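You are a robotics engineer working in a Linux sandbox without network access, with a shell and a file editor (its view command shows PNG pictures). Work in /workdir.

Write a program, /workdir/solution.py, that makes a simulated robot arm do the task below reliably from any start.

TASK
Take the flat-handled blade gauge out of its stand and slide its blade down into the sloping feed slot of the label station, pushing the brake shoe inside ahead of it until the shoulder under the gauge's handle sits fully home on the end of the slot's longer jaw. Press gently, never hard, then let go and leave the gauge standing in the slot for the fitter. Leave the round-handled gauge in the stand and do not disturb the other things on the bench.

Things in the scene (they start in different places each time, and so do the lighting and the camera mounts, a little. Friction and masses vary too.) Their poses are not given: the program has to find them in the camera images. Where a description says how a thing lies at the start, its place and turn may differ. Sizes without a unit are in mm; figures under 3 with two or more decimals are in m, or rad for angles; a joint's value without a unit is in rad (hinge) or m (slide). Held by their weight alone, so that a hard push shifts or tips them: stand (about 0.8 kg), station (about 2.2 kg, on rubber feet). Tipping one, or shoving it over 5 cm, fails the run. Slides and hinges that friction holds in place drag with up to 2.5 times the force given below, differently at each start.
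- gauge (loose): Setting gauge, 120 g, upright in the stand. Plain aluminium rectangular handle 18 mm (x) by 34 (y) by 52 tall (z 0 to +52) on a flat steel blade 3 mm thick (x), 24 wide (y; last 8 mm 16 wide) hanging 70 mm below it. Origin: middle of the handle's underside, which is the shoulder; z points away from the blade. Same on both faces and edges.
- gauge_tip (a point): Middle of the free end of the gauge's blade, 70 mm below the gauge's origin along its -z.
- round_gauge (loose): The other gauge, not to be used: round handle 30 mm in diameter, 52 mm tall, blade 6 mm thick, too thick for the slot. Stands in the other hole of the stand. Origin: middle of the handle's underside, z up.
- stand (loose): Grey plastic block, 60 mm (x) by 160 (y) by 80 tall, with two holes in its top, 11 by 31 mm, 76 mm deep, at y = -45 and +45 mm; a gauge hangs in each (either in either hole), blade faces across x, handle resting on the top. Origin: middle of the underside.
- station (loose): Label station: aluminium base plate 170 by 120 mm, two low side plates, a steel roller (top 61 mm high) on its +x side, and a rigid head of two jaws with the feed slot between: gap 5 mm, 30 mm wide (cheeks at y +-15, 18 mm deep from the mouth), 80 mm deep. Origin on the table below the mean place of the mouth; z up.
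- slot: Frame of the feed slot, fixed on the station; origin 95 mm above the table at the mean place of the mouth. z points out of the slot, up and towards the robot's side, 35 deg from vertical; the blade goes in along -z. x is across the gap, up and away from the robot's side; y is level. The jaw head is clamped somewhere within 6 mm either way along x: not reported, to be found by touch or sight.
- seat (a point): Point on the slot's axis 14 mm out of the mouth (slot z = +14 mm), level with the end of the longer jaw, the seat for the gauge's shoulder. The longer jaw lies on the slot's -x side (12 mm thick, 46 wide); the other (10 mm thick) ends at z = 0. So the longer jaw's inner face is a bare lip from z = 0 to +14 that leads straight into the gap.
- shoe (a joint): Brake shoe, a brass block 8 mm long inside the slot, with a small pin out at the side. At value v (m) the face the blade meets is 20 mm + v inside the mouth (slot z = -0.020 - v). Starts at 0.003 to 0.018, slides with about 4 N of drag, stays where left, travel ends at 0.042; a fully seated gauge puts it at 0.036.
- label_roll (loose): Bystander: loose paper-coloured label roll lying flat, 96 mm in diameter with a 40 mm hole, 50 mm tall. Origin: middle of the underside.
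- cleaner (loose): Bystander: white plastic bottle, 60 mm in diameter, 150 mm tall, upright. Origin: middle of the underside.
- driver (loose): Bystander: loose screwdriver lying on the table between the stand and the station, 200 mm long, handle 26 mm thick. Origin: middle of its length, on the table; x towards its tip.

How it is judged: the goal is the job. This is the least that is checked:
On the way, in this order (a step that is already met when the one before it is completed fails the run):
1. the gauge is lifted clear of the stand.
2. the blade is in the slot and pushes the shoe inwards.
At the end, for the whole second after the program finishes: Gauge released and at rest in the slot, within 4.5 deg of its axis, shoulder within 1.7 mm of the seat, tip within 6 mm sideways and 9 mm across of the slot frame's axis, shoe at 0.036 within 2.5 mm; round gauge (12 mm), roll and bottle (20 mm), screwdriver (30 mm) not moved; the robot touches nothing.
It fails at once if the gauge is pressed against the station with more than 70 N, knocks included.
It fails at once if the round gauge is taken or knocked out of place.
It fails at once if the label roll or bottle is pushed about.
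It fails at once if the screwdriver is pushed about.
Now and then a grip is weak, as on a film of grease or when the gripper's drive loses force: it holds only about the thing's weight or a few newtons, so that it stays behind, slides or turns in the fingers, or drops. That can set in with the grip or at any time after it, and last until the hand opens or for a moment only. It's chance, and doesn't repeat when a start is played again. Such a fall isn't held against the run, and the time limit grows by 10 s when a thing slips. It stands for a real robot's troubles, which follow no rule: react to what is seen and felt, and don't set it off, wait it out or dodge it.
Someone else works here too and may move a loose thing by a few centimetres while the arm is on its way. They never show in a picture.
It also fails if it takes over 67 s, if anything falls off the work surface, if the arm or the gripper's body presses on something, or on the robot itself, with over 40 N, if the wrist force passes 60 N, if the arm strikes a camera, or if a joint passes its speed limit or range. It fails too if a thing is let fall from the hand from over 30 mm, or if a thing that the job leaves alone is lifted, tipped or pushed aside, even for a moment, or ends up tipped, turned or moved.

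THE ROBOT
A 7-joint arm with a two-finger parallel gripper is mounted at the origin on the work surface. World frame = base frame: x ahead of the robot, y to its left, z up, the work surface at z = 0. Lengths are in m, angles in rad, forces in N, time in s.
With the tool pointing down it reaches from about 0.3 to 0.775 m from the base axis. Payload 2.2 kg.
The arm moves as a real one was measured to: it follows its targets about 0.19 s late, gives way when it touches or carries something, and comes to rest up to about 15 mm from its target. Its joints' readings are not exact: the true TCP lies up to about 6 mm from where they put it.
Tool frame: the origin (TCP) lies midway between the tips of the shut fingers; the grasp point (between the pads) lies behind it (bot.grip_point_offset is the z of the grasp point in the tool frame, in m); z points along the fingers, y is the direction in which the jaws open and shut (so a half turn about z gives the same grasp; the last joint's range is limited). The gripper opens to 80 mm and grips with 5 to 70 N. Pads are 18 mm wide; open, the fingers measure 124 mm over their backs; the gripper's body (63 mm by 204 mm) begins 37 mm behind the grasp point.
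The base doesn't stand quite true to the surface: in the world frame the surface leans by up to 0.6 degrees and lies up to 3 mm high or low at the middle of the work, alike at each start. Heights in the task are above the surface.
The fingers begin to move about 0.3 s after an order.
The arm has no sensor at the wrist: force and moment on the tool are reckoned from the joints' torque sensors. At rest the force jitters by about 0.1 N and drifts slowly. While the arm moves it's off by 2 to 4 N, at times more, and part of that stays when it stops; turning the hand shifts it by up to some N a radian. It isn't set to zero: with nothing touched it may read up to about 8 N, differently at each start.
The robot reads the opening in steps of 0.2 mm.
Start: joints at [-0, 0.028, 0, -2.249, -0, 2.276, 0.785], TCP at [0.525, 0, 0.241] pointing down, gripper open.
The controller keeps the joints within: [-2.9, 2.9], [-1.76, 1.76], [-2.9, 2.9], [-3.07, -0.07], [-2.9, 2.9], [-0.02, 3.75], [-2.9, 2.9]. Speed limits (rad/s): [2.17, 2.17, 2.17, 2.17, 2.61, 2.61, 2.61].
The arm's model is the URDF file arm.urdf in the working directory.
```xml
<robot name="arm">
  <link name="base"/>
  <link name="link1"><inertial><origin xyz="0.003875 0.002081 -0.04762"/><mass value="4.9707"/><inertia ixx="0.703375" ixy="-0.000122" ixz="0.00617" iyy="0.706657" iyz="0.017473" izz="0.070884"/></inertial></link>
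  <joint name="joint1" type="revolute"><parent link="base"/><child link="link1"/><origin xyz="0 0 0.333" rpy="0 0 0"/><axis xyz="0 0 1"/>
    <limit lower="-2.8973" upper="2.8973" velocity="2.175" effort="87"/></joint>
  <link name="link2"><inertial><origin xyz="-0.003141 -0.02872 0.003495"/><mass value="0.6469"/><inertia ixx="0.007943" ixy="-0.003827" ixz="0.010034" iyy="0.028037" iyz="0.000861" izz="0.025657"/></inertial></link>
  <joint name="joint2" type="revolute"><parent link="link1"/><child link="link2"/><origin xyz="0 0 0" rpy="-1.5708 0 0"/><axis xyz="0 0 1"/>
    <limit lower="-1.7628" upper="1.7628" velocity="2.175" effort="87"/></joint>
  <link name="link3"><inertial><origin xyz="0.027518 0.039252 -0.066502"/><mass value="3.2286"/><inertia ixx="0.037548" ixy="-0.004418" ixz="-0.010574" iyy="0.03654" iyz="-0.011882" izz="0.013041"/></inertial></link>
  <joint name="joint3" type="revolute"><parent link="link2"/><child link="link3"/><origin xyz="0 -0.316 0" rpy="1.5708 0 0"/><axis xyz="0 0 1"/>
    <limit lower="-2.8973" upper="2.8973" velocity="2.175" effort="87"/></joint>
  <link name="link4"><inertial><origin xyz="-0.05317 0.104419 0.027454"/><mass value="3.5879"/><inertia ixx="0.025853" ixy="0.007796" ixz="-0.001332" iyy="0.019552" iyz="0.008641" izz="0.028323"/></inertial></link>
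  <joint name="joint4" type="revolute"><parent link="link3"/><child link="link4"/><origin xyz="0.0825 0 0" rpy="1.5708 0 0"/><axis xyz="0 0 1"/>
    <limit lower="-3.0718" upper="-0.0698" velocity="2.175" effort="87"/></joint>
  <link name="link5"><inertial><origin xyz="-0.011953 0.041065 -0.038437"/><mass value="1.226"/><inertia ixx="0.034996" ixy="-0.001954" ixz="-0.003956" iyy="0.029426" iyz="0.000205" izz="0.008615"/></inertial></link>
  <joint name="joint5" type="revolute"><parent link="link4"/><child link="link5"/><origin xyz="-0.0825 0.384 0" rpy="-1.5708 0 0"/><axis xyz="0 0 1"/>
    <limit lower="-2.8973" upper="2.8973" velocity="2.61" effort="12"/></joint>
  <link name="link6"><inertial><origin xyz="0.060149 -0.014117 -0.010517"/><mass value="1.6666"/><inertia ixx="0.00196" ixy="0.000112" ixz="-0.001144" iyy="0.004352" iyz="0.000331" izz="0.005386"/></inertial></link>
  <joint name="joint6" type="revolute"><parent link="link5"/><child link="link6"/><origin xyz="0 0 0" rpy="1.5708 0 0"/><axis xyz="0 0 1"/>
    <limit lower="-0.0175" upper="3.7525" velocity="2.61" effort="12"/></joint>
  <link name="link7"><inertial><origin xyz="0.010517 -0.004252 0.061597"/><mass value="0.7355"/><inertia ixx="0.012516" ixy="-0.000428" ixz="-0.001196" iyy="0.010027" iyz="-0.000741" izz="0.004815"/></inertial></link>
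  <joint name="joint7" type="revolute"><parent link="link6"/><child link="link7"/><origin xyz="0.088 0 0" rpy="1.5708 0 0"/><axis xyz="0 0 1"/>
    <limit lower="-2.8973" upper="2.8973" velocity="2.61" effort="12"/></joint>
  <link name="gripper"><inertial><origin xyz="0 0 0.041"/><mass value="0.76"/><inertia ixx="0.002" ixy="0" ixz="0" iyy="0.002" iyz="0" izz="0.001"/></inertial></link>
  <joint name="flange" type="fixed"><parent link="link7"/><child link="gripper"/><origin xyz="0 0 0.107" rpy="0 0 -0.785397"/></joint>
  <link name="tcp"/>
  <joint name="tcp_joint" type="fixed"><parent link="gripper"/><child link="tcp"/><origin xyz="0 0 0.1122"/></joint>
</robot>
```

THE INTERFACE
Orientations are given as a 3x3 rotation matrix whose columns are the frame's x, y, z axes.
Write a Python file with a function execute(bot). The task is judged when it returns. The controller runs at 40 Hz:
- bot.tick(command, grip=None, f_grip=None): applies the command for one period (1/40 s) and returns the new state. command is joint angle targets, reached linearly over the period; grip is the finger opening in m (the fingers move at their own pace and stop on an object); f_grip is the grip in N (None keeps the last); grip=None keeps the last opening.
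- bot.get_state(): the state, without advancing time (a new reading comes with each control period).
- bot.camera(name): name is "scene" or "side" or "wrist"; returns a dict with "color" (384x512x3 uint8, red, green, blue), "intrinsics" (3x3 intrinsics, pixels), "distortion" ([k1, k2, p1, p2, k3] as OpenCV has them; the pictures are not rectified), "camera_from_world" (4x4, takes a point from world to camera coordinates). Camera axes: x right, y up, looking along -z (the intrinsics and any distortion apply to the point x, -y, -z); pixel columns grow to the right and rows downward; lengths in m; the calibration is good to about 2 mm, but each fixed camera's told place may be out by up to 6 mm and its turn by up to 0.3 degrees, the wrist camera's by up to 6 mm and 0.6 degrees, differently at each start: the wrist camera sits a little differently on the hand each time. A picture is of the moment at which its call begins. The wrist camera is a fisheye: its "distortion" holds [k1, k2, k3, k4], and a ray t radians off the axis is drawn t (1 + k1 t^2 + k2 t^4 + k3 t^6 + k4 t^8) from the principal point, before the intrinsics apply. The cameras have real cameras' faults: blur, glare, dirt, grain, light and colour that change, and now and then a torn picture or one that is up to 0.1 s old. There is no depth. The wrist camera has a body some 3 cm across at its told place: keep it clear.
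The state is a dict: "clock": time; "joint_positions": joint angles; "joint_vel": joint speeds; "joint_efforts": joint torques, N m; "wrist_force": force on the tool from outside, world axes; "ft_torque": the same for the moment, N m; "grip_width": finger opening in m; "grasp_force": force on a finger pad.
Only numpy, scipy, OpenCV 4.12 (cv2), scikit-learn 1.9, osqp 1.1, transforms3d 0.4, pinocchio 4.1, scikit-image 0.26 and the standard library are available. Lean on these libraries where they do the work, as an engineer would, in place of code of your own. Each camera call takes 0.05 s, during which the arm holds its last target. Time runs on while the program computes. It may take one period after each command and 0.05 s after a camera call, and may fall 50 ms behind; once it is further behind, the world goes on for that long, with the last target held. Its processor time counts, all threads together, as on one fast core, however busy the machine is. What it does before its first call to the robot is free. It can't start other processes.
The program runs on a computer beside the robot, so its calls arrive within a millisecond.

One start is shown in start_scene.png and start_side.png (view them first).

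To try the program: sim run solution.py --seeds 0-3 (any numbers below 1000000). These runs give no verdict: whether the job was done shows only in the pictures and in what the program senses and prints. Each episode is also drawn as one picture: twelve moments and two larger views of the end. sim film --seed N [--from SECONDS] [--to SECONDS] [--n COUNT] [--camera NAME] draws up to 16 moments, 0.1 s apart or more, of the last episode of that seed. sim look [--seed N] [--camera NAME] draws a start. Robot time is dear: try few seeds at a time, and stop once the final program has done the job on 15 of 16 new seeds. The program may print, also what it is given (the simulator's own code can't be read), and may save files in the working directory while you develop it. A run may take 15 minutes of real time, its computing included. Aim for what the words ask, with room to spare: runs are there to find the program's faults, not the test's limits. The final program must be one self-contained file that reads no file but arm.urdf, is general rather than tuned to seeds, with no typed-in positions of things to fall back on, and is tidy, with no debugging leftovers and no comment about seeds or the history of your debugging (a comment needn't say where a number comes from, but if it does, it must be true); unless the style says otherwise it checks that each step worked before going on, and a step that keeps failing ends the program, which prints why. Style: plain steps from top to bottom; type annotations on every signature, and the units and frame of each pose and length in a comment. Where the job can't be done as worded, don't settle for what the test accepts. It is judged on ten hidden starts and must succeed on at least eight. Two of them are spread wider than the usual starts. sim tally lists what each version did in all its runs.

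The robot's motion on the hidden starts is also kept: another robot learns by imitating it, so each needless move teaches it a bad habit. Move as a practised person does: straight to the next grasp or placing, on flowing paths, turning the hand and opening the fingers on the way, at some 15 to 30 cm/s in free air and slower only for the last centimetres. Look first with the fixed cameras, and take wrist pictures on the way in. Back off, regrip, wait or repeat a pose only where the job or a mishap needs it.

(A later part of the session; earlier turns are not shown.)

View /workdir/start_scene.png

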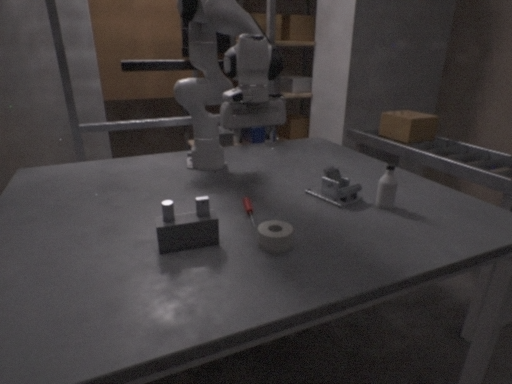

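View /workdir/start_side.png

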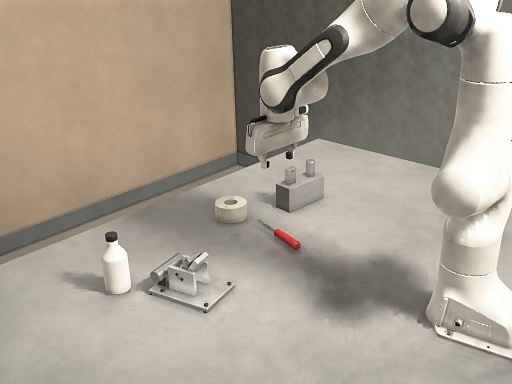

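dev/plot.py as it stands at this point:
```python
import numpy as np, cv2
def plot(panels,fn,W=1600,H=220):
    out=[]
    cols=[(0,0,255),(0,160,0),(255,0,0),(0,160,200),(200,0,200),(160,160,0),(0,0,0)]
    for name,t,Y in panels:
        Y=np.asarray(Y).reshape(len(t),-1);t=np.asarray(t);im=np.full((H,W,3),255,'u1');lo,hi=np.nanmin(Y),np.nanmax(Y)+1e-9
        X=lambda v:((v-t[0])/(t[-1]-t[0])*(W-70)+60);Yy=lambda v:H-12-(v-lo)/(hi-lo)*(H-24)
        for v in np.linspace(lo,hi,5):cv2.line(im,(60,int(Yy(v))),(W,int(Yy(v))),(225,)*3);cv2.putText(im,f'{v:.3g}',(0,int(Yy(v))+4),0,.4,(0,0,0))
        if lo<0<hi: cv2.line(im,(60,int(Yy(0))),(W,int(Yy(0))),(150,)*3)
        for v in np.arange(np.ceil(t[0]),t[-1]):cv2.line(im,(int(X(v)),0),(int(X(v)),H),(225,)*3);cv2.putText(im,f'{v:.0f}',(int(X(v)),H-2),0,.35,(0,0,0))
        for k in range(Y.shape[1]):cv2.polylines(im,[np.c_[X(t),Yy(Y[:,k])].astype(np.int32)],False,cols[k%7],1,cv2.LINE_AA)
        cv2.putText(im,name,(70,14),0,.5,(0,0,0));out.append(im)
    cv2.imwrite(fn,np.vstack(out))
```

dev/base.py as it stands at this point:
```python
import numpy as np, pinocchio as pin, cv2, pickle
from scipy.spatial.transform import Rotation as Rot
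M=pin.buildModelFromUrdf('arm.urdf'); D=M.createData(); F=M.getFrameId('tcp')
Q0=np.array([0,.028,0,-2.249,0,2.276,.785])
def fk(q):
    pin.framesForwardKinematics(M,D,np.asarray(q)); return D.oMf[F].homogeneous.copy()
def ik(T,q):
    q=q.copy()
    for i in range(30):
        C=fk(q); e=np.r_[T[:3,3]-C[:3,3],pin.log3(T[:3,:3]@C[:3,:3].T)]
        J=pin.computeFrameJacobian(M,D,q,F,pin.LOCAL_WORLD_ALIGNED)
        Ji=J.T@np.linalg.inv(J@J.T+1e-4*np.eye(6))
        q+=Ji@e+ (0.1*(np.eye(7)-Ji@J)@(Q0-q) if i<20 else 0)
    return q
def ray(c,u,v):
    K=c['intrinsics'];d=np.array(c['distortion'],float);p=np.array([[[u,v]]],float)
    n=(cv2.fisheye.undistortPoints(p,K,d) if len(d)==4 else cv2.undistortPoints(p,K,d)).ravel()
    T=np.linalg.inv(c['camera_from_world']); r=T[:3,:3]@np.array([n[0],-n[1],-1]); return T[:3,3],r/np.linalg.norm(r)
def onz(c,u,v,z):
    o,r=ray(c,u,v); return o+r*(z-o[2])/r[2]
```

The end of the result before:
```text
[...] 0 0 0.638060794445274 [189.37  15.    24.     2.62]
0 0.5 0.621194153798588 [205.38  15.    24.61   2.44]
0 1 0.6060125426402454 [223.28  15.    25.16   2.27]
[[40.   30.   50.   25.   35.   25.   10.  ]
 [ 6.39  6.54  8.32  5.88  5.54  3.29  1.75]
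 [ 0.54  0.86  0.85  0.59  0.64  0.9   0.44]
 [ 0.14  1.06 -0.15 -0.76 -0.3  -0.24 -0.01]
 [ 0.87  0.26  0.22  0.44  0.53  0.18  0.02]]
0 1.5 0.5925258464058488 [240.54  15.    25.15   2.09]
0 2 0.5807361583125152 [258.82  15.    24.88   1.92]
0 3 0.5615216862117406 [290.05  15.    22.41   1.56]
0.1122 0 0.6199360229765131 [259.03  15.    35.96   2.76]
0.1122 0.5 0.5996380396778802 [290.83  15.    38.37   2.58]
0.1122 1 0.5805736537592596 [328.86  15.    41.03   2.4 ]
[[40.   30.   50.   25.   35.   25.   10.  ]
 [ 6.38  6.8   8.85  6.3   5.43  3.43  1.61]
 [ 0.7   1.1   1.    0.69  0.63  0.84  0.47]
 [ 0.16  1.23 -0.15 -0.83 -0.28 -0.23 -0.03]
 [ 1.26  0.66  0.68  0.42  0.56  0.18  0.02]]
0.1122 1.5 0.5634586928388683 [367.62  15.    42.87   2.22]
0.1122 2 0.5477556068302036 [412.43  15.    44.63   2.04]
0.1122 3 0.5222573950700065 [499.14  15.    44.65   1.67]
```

```bash
cd /workdir; cat >> dev/ident.py <<'E'
print('----')
for off in (0.1122,):
 for dl in (2,3,4,5,6):
  qd=np.array([np.interp(t-dl*.025,t,qc[:,j]) for j in range(7)]).T
  A=[];b=[]
  for i in range(150,len(q)):
    J=Js[i].copy();z=fk(q[i])[:3,2];J[:3]+=np.cross(J[3:].T,-off*z).T;e=qd[i]-q[i]
    for j in range(7):
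        if abs(v[i,j])<.02: continue
        r=np.zeros(4+7*5);r[0]=J[:3,j]@J[:3]@e;r[1]=J[3:,j]@J[3:]@e;r[2]=-J[:3,j]@J[:3]@v[i];r[3]=-J[3:,j]@J[3:]@v[i]
        r[4+j]=e[j];r[11+j]=-v[i,j];r[18+j]=-np.sign(v[i,j]);r[25+j]=1;r[32+j]=-a[i,j];A.append(r);b.append(dyn[i,j])
  A=np.array(A);b=np.array(b)
  fix=np.array([1]+list(range(4,11)));val=np.array([15,40,30,50,25,35,25,10.]);fr=[i for i in range(39) if i not in fix]
  x=np.zeros(39);x[fix]=val;x[fr]=np.linalg.lstsq(A[:,fr],b-A[:,fix]@val,rcond=None)[0]
  print(off,dl,np.std(A@x-b),x[:4]);print(x[4:].reshape(5,7))
from plot import plot
m=(t>3.6)&(t<10)
plot([(f'j{j+1}',t[m],np.c_[np.gradient(qc[:,j],t),v[:,j]][m]) for j in range(7)],'pics/p.png',H=180)
E
python3 dev/ident.py | sed -n '/----/,$p'
```

View /workdir/pics/p.png

```text
----
0.1122 2 0.542503967825417 [417.54  15.    45.09   2.04]
[[40.   30.   50.   25.   35.   25.   10.  ]
 [ 5.21  6.84  7.65  6.02  4.62  2.8   1.4 ]
 [ 0.81  1.11  0.99  0.76  0.62  0.8   0.44]
 [ 0.14  1.41 -0.16 -1.   -0.29 -0.27 -0.02]
 [ 1.15  0.58  0.48  0.31  0.41  0.06 -0.03]]
0.1122 3 0.5180031474652729 [502.34  15.    44.83   1.67]
[[40.   30.   50.   25.   35.   25.   10.  ]
 [ 4.14  6.81  6.25  5.7   3.79  2.14  1.18]
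 [ 0.87  1.13  1.    0.82  0.62  0.77  0.41]
 [ 0.15  1.58 -0.15 -1.15 -0.3  -0.3  -0.01]
 [ 0.95  0.44  0.23  0.16  0.27 -0.03 -0.07]]
0.1122 4 0.5026040755666336 [566.73  15.    38.8    1.31]
[[40.   30.   50.   25.   35.   25.   10.  ]
 [ 3.1   6.7   4.92  5.31  2.94  1.47  0.94]
 [ 0.9   1.11  1.    0.87  0.62  0.75  0.39]
 [ 0.17  1.69 -0.13 -1.26 -0.3  -0.33 -0.  ]
 [ 0.69  0.24 -0.05  0.    0.16 -0.11 -0.1 ]]
0.1122 5 0.4961810744453968 [588.35  15.    27.03   0.95]
[[40.   30.   50.   25.   35.   25.   10.  ]
 [ 2.17  6.41  3.77  4.79  2.07  0.8   0.68]
 [ 0.89  1.07  0.97  0.89  0.62  0.74  0.37]
 [ 0.19  1.71 -0.1  -1.29 -0.3  -0.35 -0.  ]
 [ 0.39 -0.02 -0.32 -0.15  0.07 -0.16 -0.13]]
0.1122 6 0.495452249965337 [566.97  15.    12.51   0.6 ]
[[40.   30.   50.   25.   35.   25.   10.  ]
 [ 1.35  5.89  2.78  4.13  1.19  0.16  0.41]
 [ 0.83  0.99  0.91  0.87  0.62  0.75  0.36]
 [ 0.21  1.64 -0.07 -1.24 -0.3  -0.34 -0.  ]
 [ 0.12 -0.29 -0.53 -0.28  0.01 -0.2  -0.15]]
```

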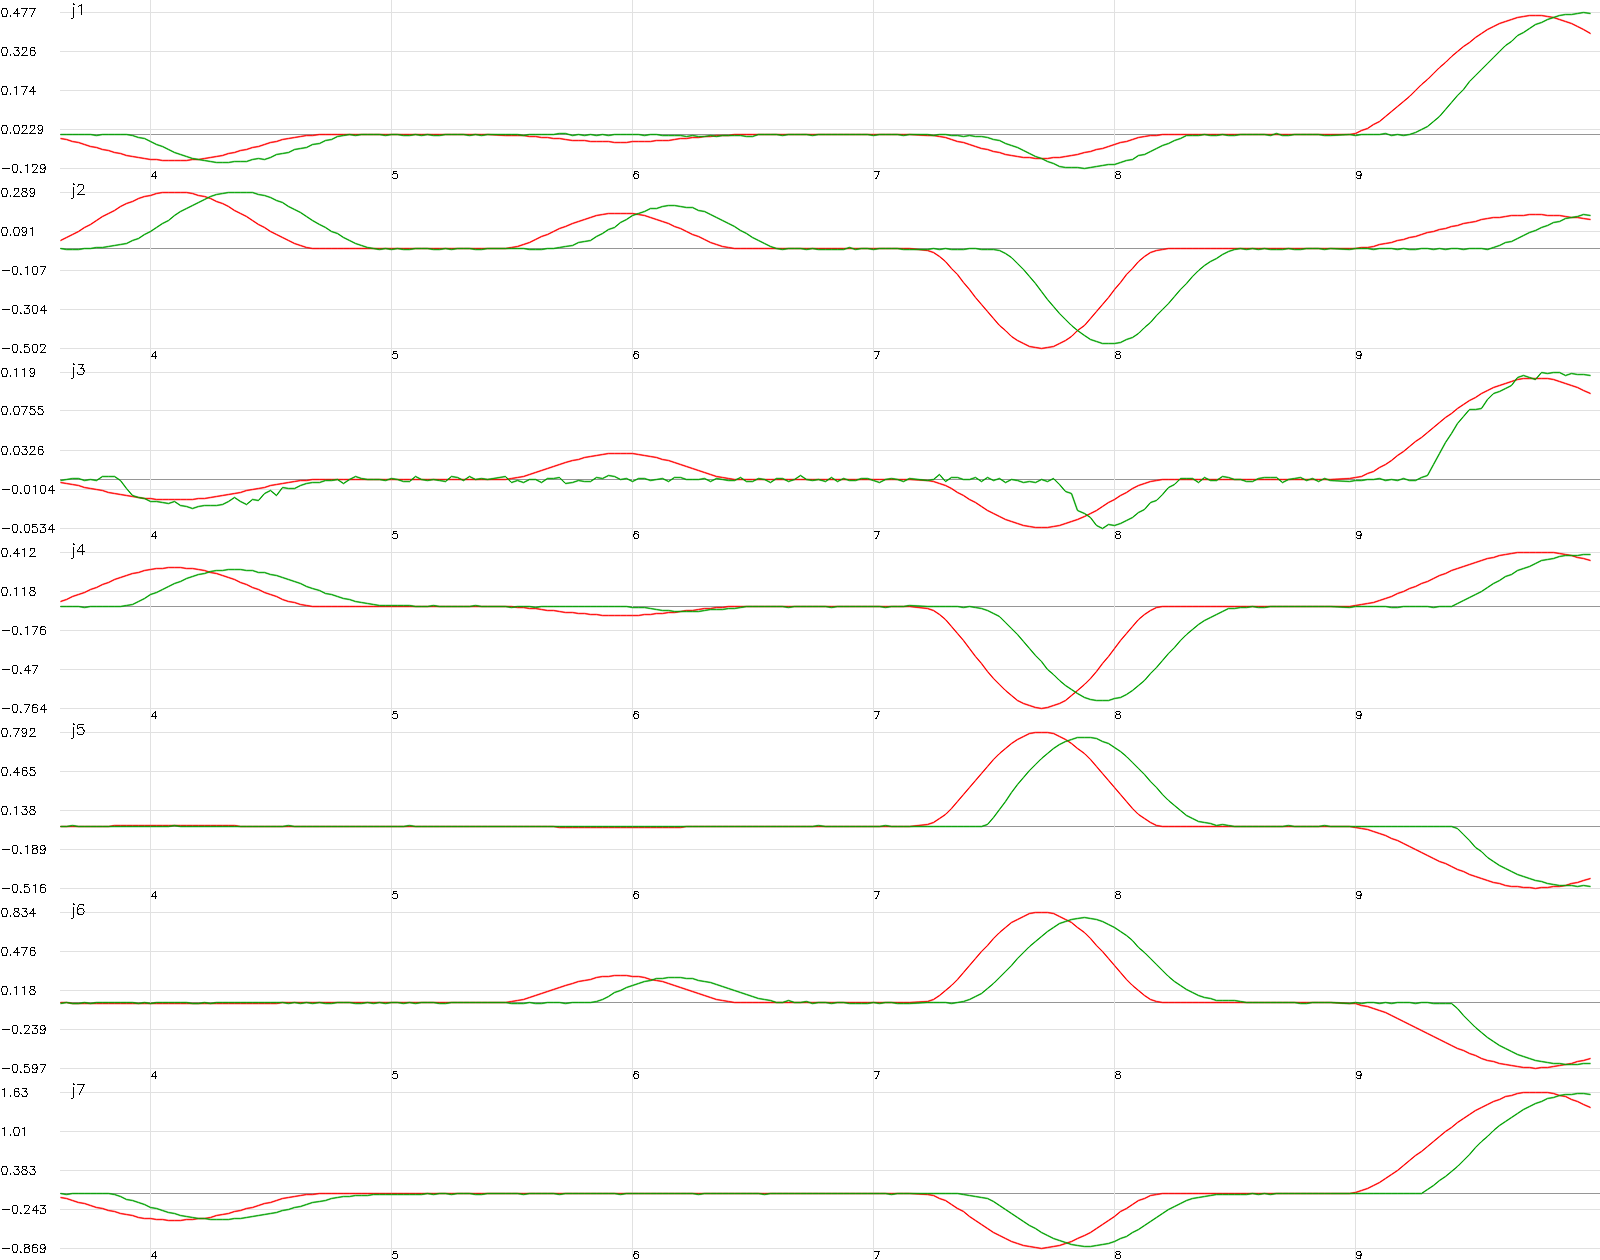

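```bash
cd /workdir; cat > dev/steps.py <<'E'
import sys; sys.path.insert(0,'dev')
from base import *
def execute(bot):
    log=[];r=np.random.default_rng(0)
    for j in range(7):
        for a in (1,-1):
            q=Q0.copy();q[j]+=a*(.025 if j<4 else .06)
            for i in range(12):log.append((q,bot.tick(q)))
    for k in range(28):
        q=Q0+r.uniform(-1,1,7)*[.03,.02,.03,.025,.06,.06,.07]
        for i in range(r.integers(4,12)):log.append((q,bot.tick(q)))
    pickle.dump((log,[]),open('data/steps.pkl','wb'))
E
sim run dev/steps.py --seeds 0
cat > dev/asim.py <<'E'
import sys;sys.path.insert(0,'dev')
from base import *
def Jf(q,off=.1122):
    J=pin.computeFrameJacobian(M,D,q,F,pin.LOCAL_WORLD_ALIGNED).copy();z=fk(q)[:3,2];J[:3]+=np.cross(J[3:].T,-off*z).T;return J
E
python3 - <<'E'
import sys;sys.path.insert(0,'dev')
from asim import *;from plot import plot
np.set_printoptions(precision=2,suppress=True,linewidth=150)
log,_=pickle.load(open('data/steps.pkl','rb'))
t=np.array([s['clock'] for q,s in log]);qc=np.array([q for q,s in log]);q=np.array([s['joint_positions'] for q,s in log]);v=np.array([s['joint_vel'] for q,s in log])
print(1e3*(q[:8]-q[0]));print(1e3*(q[143:156,6]-q[143,6]), v[143:156,6])
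plot([(f'j{j+1}',t,np.c_[qc[:,j],q[:,j]]) for j in range(7)],'pics/p.png',H=180)
E
```

View /workdir/pics/p.png

```text
seed 0: ran (11.5 s)
  peaks (forces smoothed over 0.04 s; joint_speed as a share of its limit): {'wrist_N': 3.71, 'joint_speed': 0.24}
seed 0 drawn, picture: /workdir/pics/film_18_0.png
1 run
[[ 0.    0.    0.    0.    0.    0.    0.  ]
 [ 0.01  0.   -0.    0.    0.01  0.02 -0.01]
 [ 0.03  0.01 -0.02 -0.    0.    0.01 -0.02]
 [ 0.58  0.    0.01 -0.01  0.    0.01 -0.01]
 [ 1.74  0.    0.01  0.01 -0.01  0.01 -0.01]
 [ 3.68  0.01  0.02  0.    0.01  0.02 -0.  ]
 [ 6.1  -0.    0.01 -0.01  0.    0.01 -0.01]
 [ 8.72  0.01  0.01 -0.   -0.    0.02 -0.  ]]
[ 0.   -0.    0.    0.05  3.72 11.62 19.21 25.58 30.76 34.91 38.24 40.91 43.07] [-0.   -0.   -0.    0.02  0.28  0.32  0.29  0.23  0.19  0.15  0.12  0.1   0.08]
```

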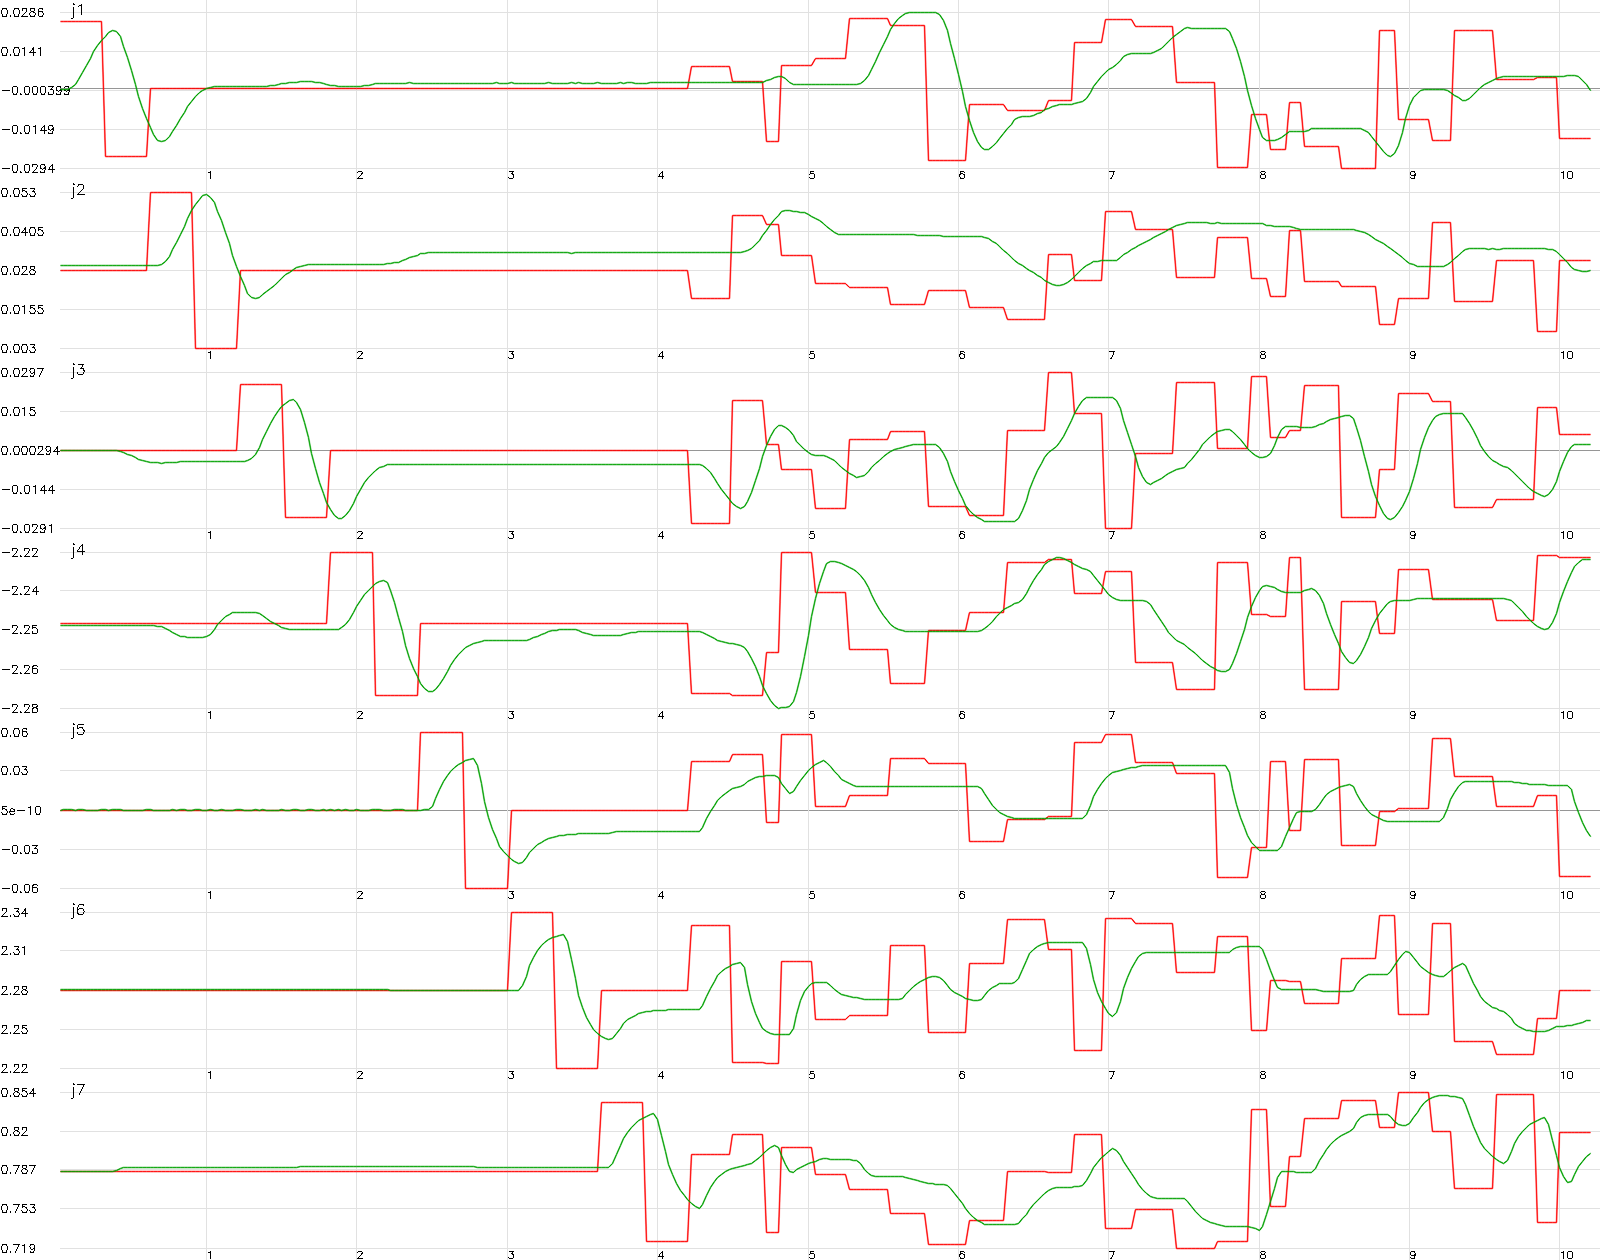

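```bash
cd /workdir; which gcc cc; cat > dev/fit.py <<'E'
import sys;sys.path.insert(0,'dev')
from asim import *
from scipy.optimize import least_squares
np.set_printoptions(precision=3,suppress=True,linewidth=150)
sets=[]
for f,a in (('steps',0),('explore',140)):
    log,_=pickle.load(open(f'data/{f}.pkl','rb'));log=log[a:]
    t=np.array([s['clock'] for q,s in log]);qc=np.array([q for q,s in log]);q=np.array([s['joint_positions'] for q,s in log])
    tt=np.arange(t[0],t[-1],.025);I=lambda Y:np.array([np.interp(tt,t,Y[:,j]) for j in range(7)]).T;qc=I(qc);q=I(q)
    sets.append((qc,q,np.array([Jf(x,0) for x in q]),np.array([fk(x)[:3,2] for x in q]),np.array([pin.crba(M,D,x).copy() for x in q]),np.array([pin.nonLinearEffects(M,D,x,v).copy()-pin.computeGeneralizedGravity(M,D,x) for x,v in zip(q,np.gradient(q,.025,axis=0))])))
# Kq7 Dq7 fr7 bias7 arm7 kx kr dx dr delay off mass
x0=np.r_[40,30,50,25,35,25,10, 4,6,5,5,3,2,1, .9,1.1,1,.9,.6,.75,.4, np.zeros(7), [.1]*7, 500,15,37,2,2.2,.11,.1]
def sim(X):
    B=len(X);out=[];n=5;h=.025/n
    for qc,qm,Js,zs,Ms,Cs in sets:
        q=np.tile(qm[0],(B,1));v=q*0;fr=q*0;qq=np.vstack([np.tile(Q0,(8,1)),qc])
        for i in range(1,len(qm)):
            J=np.tile(Js[i],(B,1,1));J[:,:3]+=np.cross(Js[i][3:].T,-zs[i]).T*X[:,40,None,None]
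            A=J[:,:3].transpose(0,2,1)@J[:,:3];R=Js[i][3:].T@Js[i][3:];E=np.eye(7)
            K=X[:,35,None,None]*A+X[:,36,None,None]*R+X[:,:7,None]*E;Dm=X[:,37,None,None]*A+X[:,38,None,None]*R+X[:,7:14,None]*E
            Mm=Ms[i]+X[:,28:35,None]*E;W=np.linalg.inv(Mm+h*Dm);dW=np.einsum('bii->bi',W)
            b=X[:,21:28]-Cs[i]-9.81*X[:,41,None]*Js[i][2]
            for k in range(n):
                u=i+8-1+(k+1)/n-X[:,39];i0=np.floor(u).astype(int);w=(u-i0)[:,None];qd=qq[i0]*(1-w)+qq[np.minimum(i0+1,len(qq)-1)]*w
                rhs=(Mm@v[...,None])[...,0]+h*((K@(qd-q)[...,None])[...,0]+b)
                v=(W@(rhs+fr)[...,None])[...,0]
                for it in range(2):
                    for j in range(7):
                        new=np.clip(fr[:,j]-v[:,j]/dW[:,j],-h*X[:,14+j],h*X[:,14+j]);v+=W[:,:,j]*(new-fr[:,j])[:,None];fr[:,j]=new
                q=q+h*v
            out.append(q-qm[i])
    return np.concatenate(out,1)*1e3
if __name__=='__main__':
  x=x0.copy();sc=np.maximum(np.abs(x0),.3);sc[40]=.1
  for it in range(14):
    Y=sim(np.vstack([x,x+np.diag(sc*.01)]));r=Y[0];Jc=(Y[1:]-r).T/.01
    print(it,r.reshape(-1,7).std(0));w=1/(1+(r/4)**2);lam=300
    x=x-.8*sc*np.linalg.solve(Jc.T@(Jc*w[:,None])+lam*np.eye(len(x)),Jc.T@(w*r));x[28:35]=np.maximum(x[28:35],0.01)
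  print(x[:35].reshape(5,7),x[35:]);np.save('data/armfit.npy',x)
E
time python3 dev/fit.py
```

```text
0 [ 4.536  4.89   2.892  5.759 12.852  4.928 63.228]
1 [ 1.417  1.56   0.948  1.027  2.902  2.347 62.058]
2 [ 0.618  1.082  0.578  0.571  1.317  1.68  61.909]
3 [ 0.555  1.018  0.525  0.61   1.11   1.542 61.907]
4 [ 0.56   1.005  0.512  0.631  1.122  1.509 61.913]
5 [ 0.561  1.002  0.508  0.643  1.136  1.498 61.918]
6 [ 0.559  1.003  0.508  0.648  1.142  1.496 61.922]
7 [ 0.557  1.005  0.508  0.649  1.146  1.497 61.926]
8 [ 0.555  1.006  0.507  0.65   1.15   1.498 61.929]
9 [ 0.553  1.007  0.506  0.651  1.152  1.5   61.931]
10 [ 0.549  1.008  0.505  0.653  1.154  1.502 61.933]
11 [ 0.536  1.008  0.512  0.651  1.156  1.503 61.931]
12 [ 0.528  1.008  0.519  0.65   1.157  1.501 61.925]
13 [ 0.527  1.009  0.523  0.65   1.158  1.5   61.922]
[[39.799 27.71  47.411 18.379 22.707 25.708  9.048]
 [ 5.678  6.128  6.089  4.967  2.494  2.406  1.163]
 [ 0.835  0.943  0.786  0.638  0.525  0.747  0.242]
 [ 0.096  0.561 -0.204 -0.412 -0.02  -0.162  0.055]
 [ 0.246  0.076  0.132  0.089  0.027  0.03   0.037]] [409.514  10.339  38.989   1.365   2.785   0.112   0.125]
which: no gcc in (/usr/local/sbin:/usr/local/bin:/usr/sbin:/usr/bin:/sbin:/bin)
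which: no cc in (/usr/local/sbin:/usr/local/bin:/usr/sbin:/usr/bin:/sbin:/bin)

real	0m26.409s
user	0m30.766s
sys	0m0.137s
```

```bash
cd /workdir; cat > dev/zoom.py <<'E'
import cv2,numpy as np
def Z(im,x0,y0,w,h,s,gain=1.):
    im=np.clip(im[y0:y0+h,x0:x0+w,::-1]*gain,0,255).astype('u1')
    return cv2.resize(im,None,fx=s,fy=s,interpolation=cv2.INTER_CUBIC)
E
python3 - <<'E'
import sys;sys.path.insert(0,'dev')
from base import *;from zoom import Z
import glob
log,pics=pickle.load(open('data/explore.pkl','rb'))
I=lambda i:pics[i][1]['color']
fs=sorted(glob.glob('data/snap*'));S=lambda i:pickle.load(open(fs[i],'rb'))['cams'][2][1]['color']
cv2.imwrite('pics/z.png',np.vstack([np.hstack([Z(I(0),120,270,110,110,5,1.5),Z(I(3),270,270,110,110,5,1.5),Z(I(0),400,270,110,110,5,1.5)]),np.hstack([Z(I(2),200,270,110,110,5,1.5),Z(I(2),350,270,110,110,5,1.5),Z(I(5),250,190,110,110,5,1.2)]),np.hstack([Z(S(5),110,270,110,110,5,1.5),Z(S(5),390,270,110,110,5,1.5),Z(S(14),170,170,110,110,5,1.2)])]))
print([p[0]['grip_width'] for p in pics[:4]])
E
```

View /workdir/pics/z.png

```text
[0.080442, 0.049922, 0.034008000000000004, 0.000436]
```

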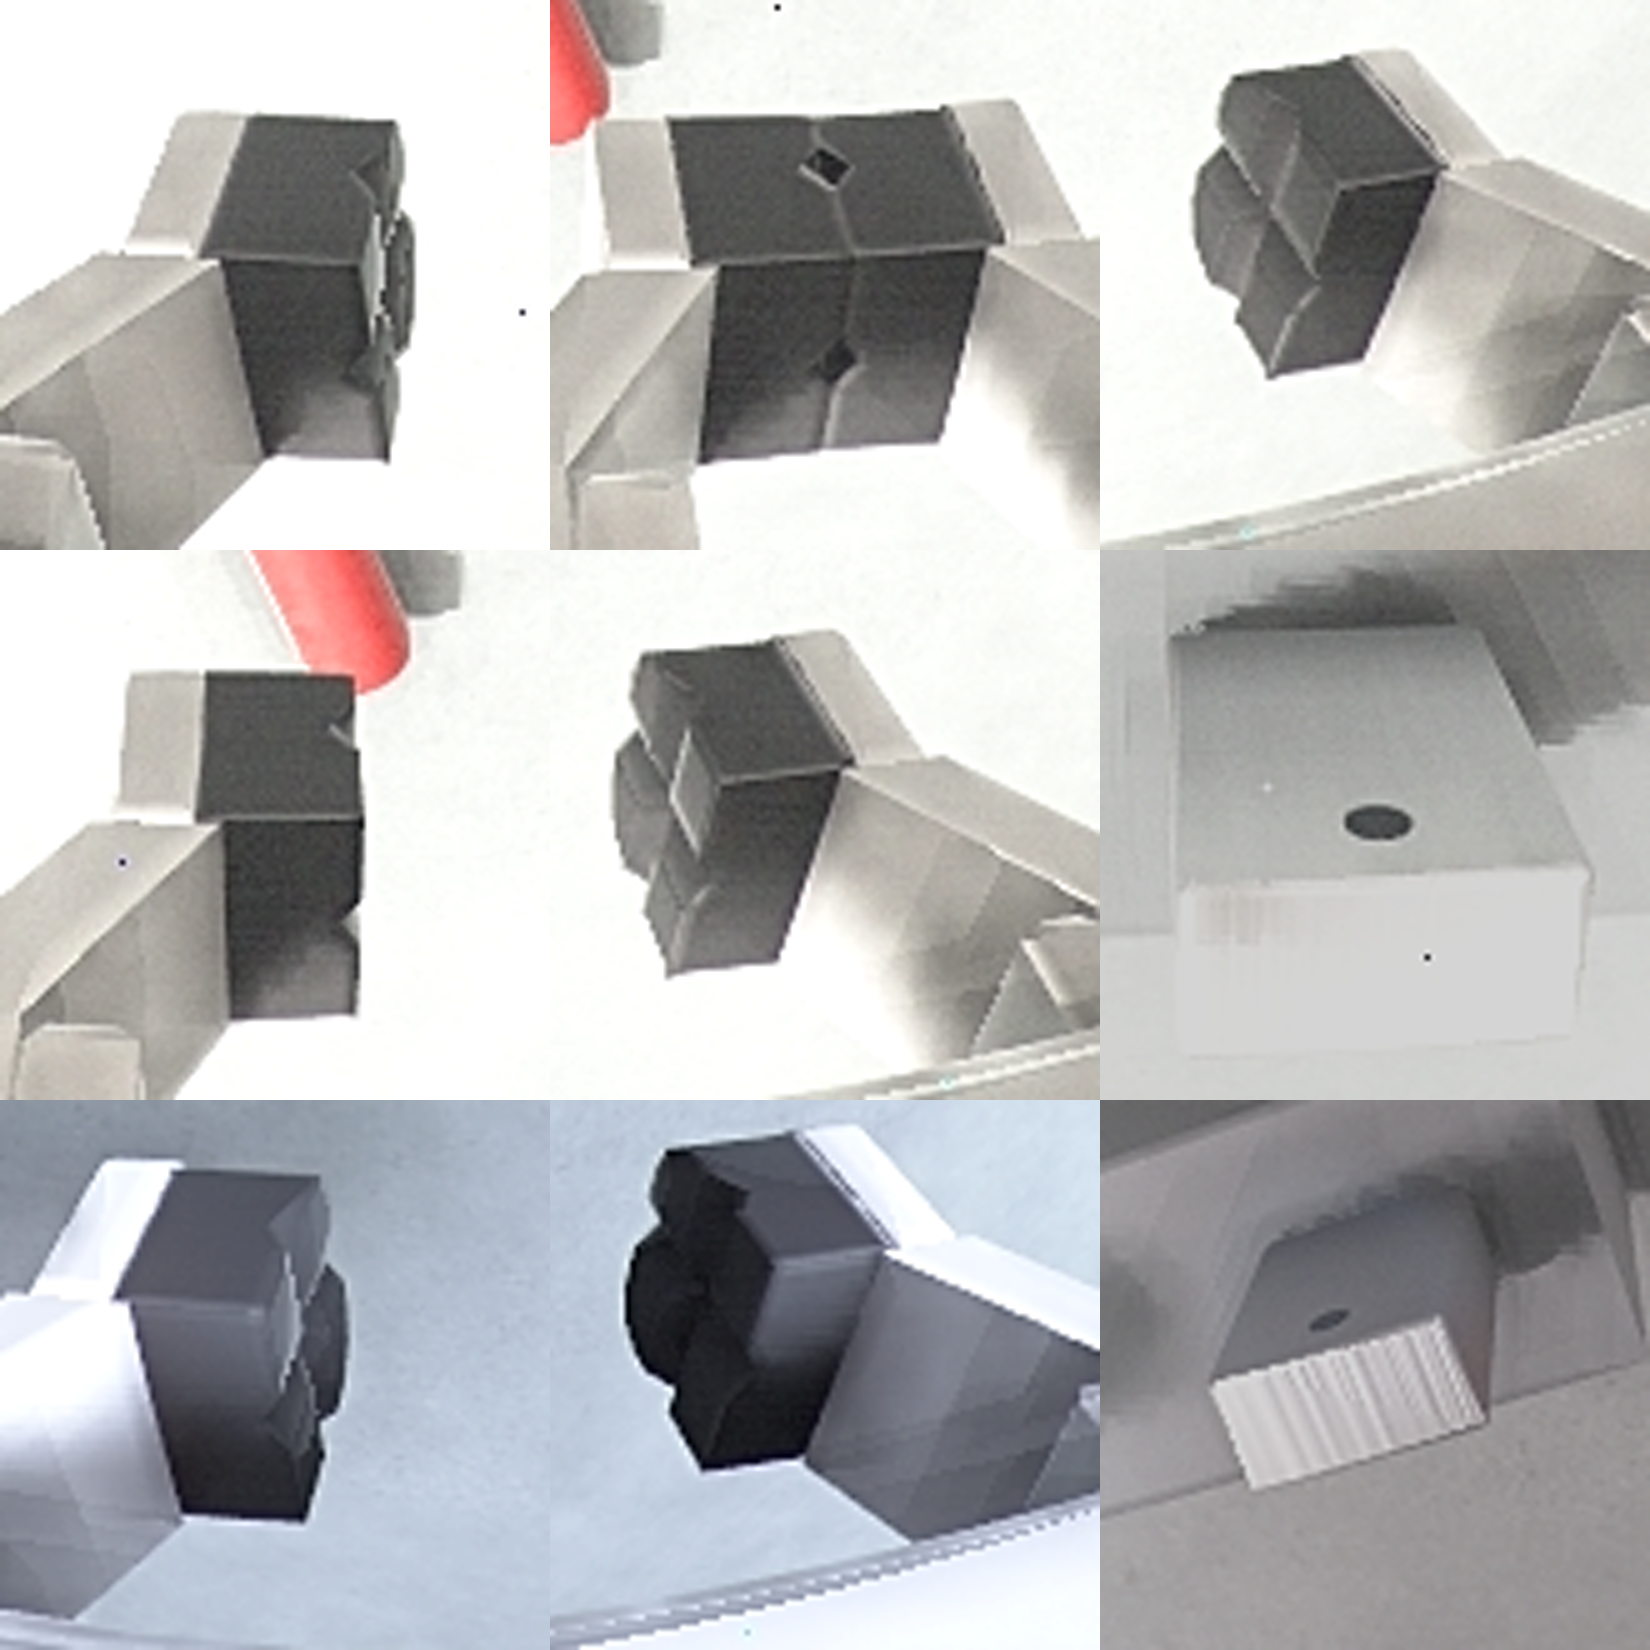

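```bash
cd /workdir; python3 - <<'E'
import sys;sys.path.insert(0,'dev')
from base import *
np.set_printoptions(precision=2,suppress=True)
log,pics=pickle.load(open('data/explore.pkl','rb'))
O=[(0,-1,120,270,0,0,dict(a=(248,114),b=(394,121),c=(200,254),d=(362,262),e=(390,462),f=(263,455),g=(221,261))),
(3,-1,270,270,550,0,dict(a=(667,119),c=(692,262),g=(720,265),f=(700,463),b=(812,117),d=(854,255),e=(826,449))),
(3,1,270,270,550,0,dict(a=(944,108),c=(1003,243),g=(984,248),f=(941,441))),
(0,1,400,270,1100,0,dict(a=(1351,57),b=(1232,76),c=(1446,167),d=(1338,186),e=(1270,379),f=(1364,358))),
(2,-1,200,270,0,550,dict(a=(205,673),b=(353,675),c=(197,818),d=(363,818),e=(356,1014),f=(229,1019))),
(2,1,350,270,550,550,dict(a=(777,640),b=(642,655),c=(852,763),d=(720,781),e=(668,976),f=(779,960)))]
from scipy.optimize import least_squares
def res(p):
    P=p[:21].reshape(7,3);r=[]
    for i,sd,x0,y0,ox,oy,d in O:
        s,c=pics[i];T=c['camera_from_world']@fk(s['joint_positions']);w=(s['grip_width']-.0004)*500
        for k,(X,Y) in d.items():
            q=P['abcdefg'.index(k)];q=Rot.from_rotvec([0,0,p[22]*.01]).apply(Rot.from_rotvec([p[23]*.01,0,0]).apply([q[0],sd*(q[1]+w),q[2]]))+[0,p[21],0]
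            Xc=(T@np.r_[q*1e-3,1])[:3]*[1,-1,-1]
            r+=list(cv2.fisheye.projectPoints(Xc.reshape(1,1,3),np.zeros(3),np.zeros(3),c['intrinsics'],np.array(c['distortion'],float))[0].ravel()-[x0+(X-ox+.5)/5-.5,y0+(Y-oy+.5)/5-.5])
    return np.array(r)
o=least_squares(res,np.zeros(24));print(np.abs(o.fun).mean(),o.x[:21].reshape(7,3),o.x[21:])
for s,c in pics[::3]:print(np.linalg.inv(c['camera_from_world']@fk(s['joint_positions']))[:3].ravel()*1000)
E
```

```text
0.2236015577542645 [[  4.82   9.28  -4.46]
 [  3.84  -0.31  -3.47]
 [  4.81   9.36 -18.51]
 [  5.04  -0.12 -18.83]
 [-11.42  -0.24 -19.66]
 [-11.29   7.79 -19.91]
 [  5.15   7.86 -19.31]] [2.65 0.08 1.31]
[   0.08  944.66  328.07   69.71 1000.     -0.03   -0.16  -18.63   -0.14
  328.07 -944.65  -91.62]
[   0.08  944.65  328.07   69.71 1000.     -0.03   -0.15  -18.64   -0.14
  328.07 -944.65  -91.62]
[   0.06  944.65  328.07   69.71 1000.     -0.01   -0.15  -18.63   -0.14
  328.07 -944.65  -91.62]
[   0.09  944.64  328.1    69.71 1000.     -0.04   -0.16  -18.64   -0.13
  328.1  -944.64  -91.6 ]
[   0.07  944.65  328.07   69.71 1000.     -0.02   -0.16  -18.63   -0.14
  328.07 -944.65  -91.61]
```

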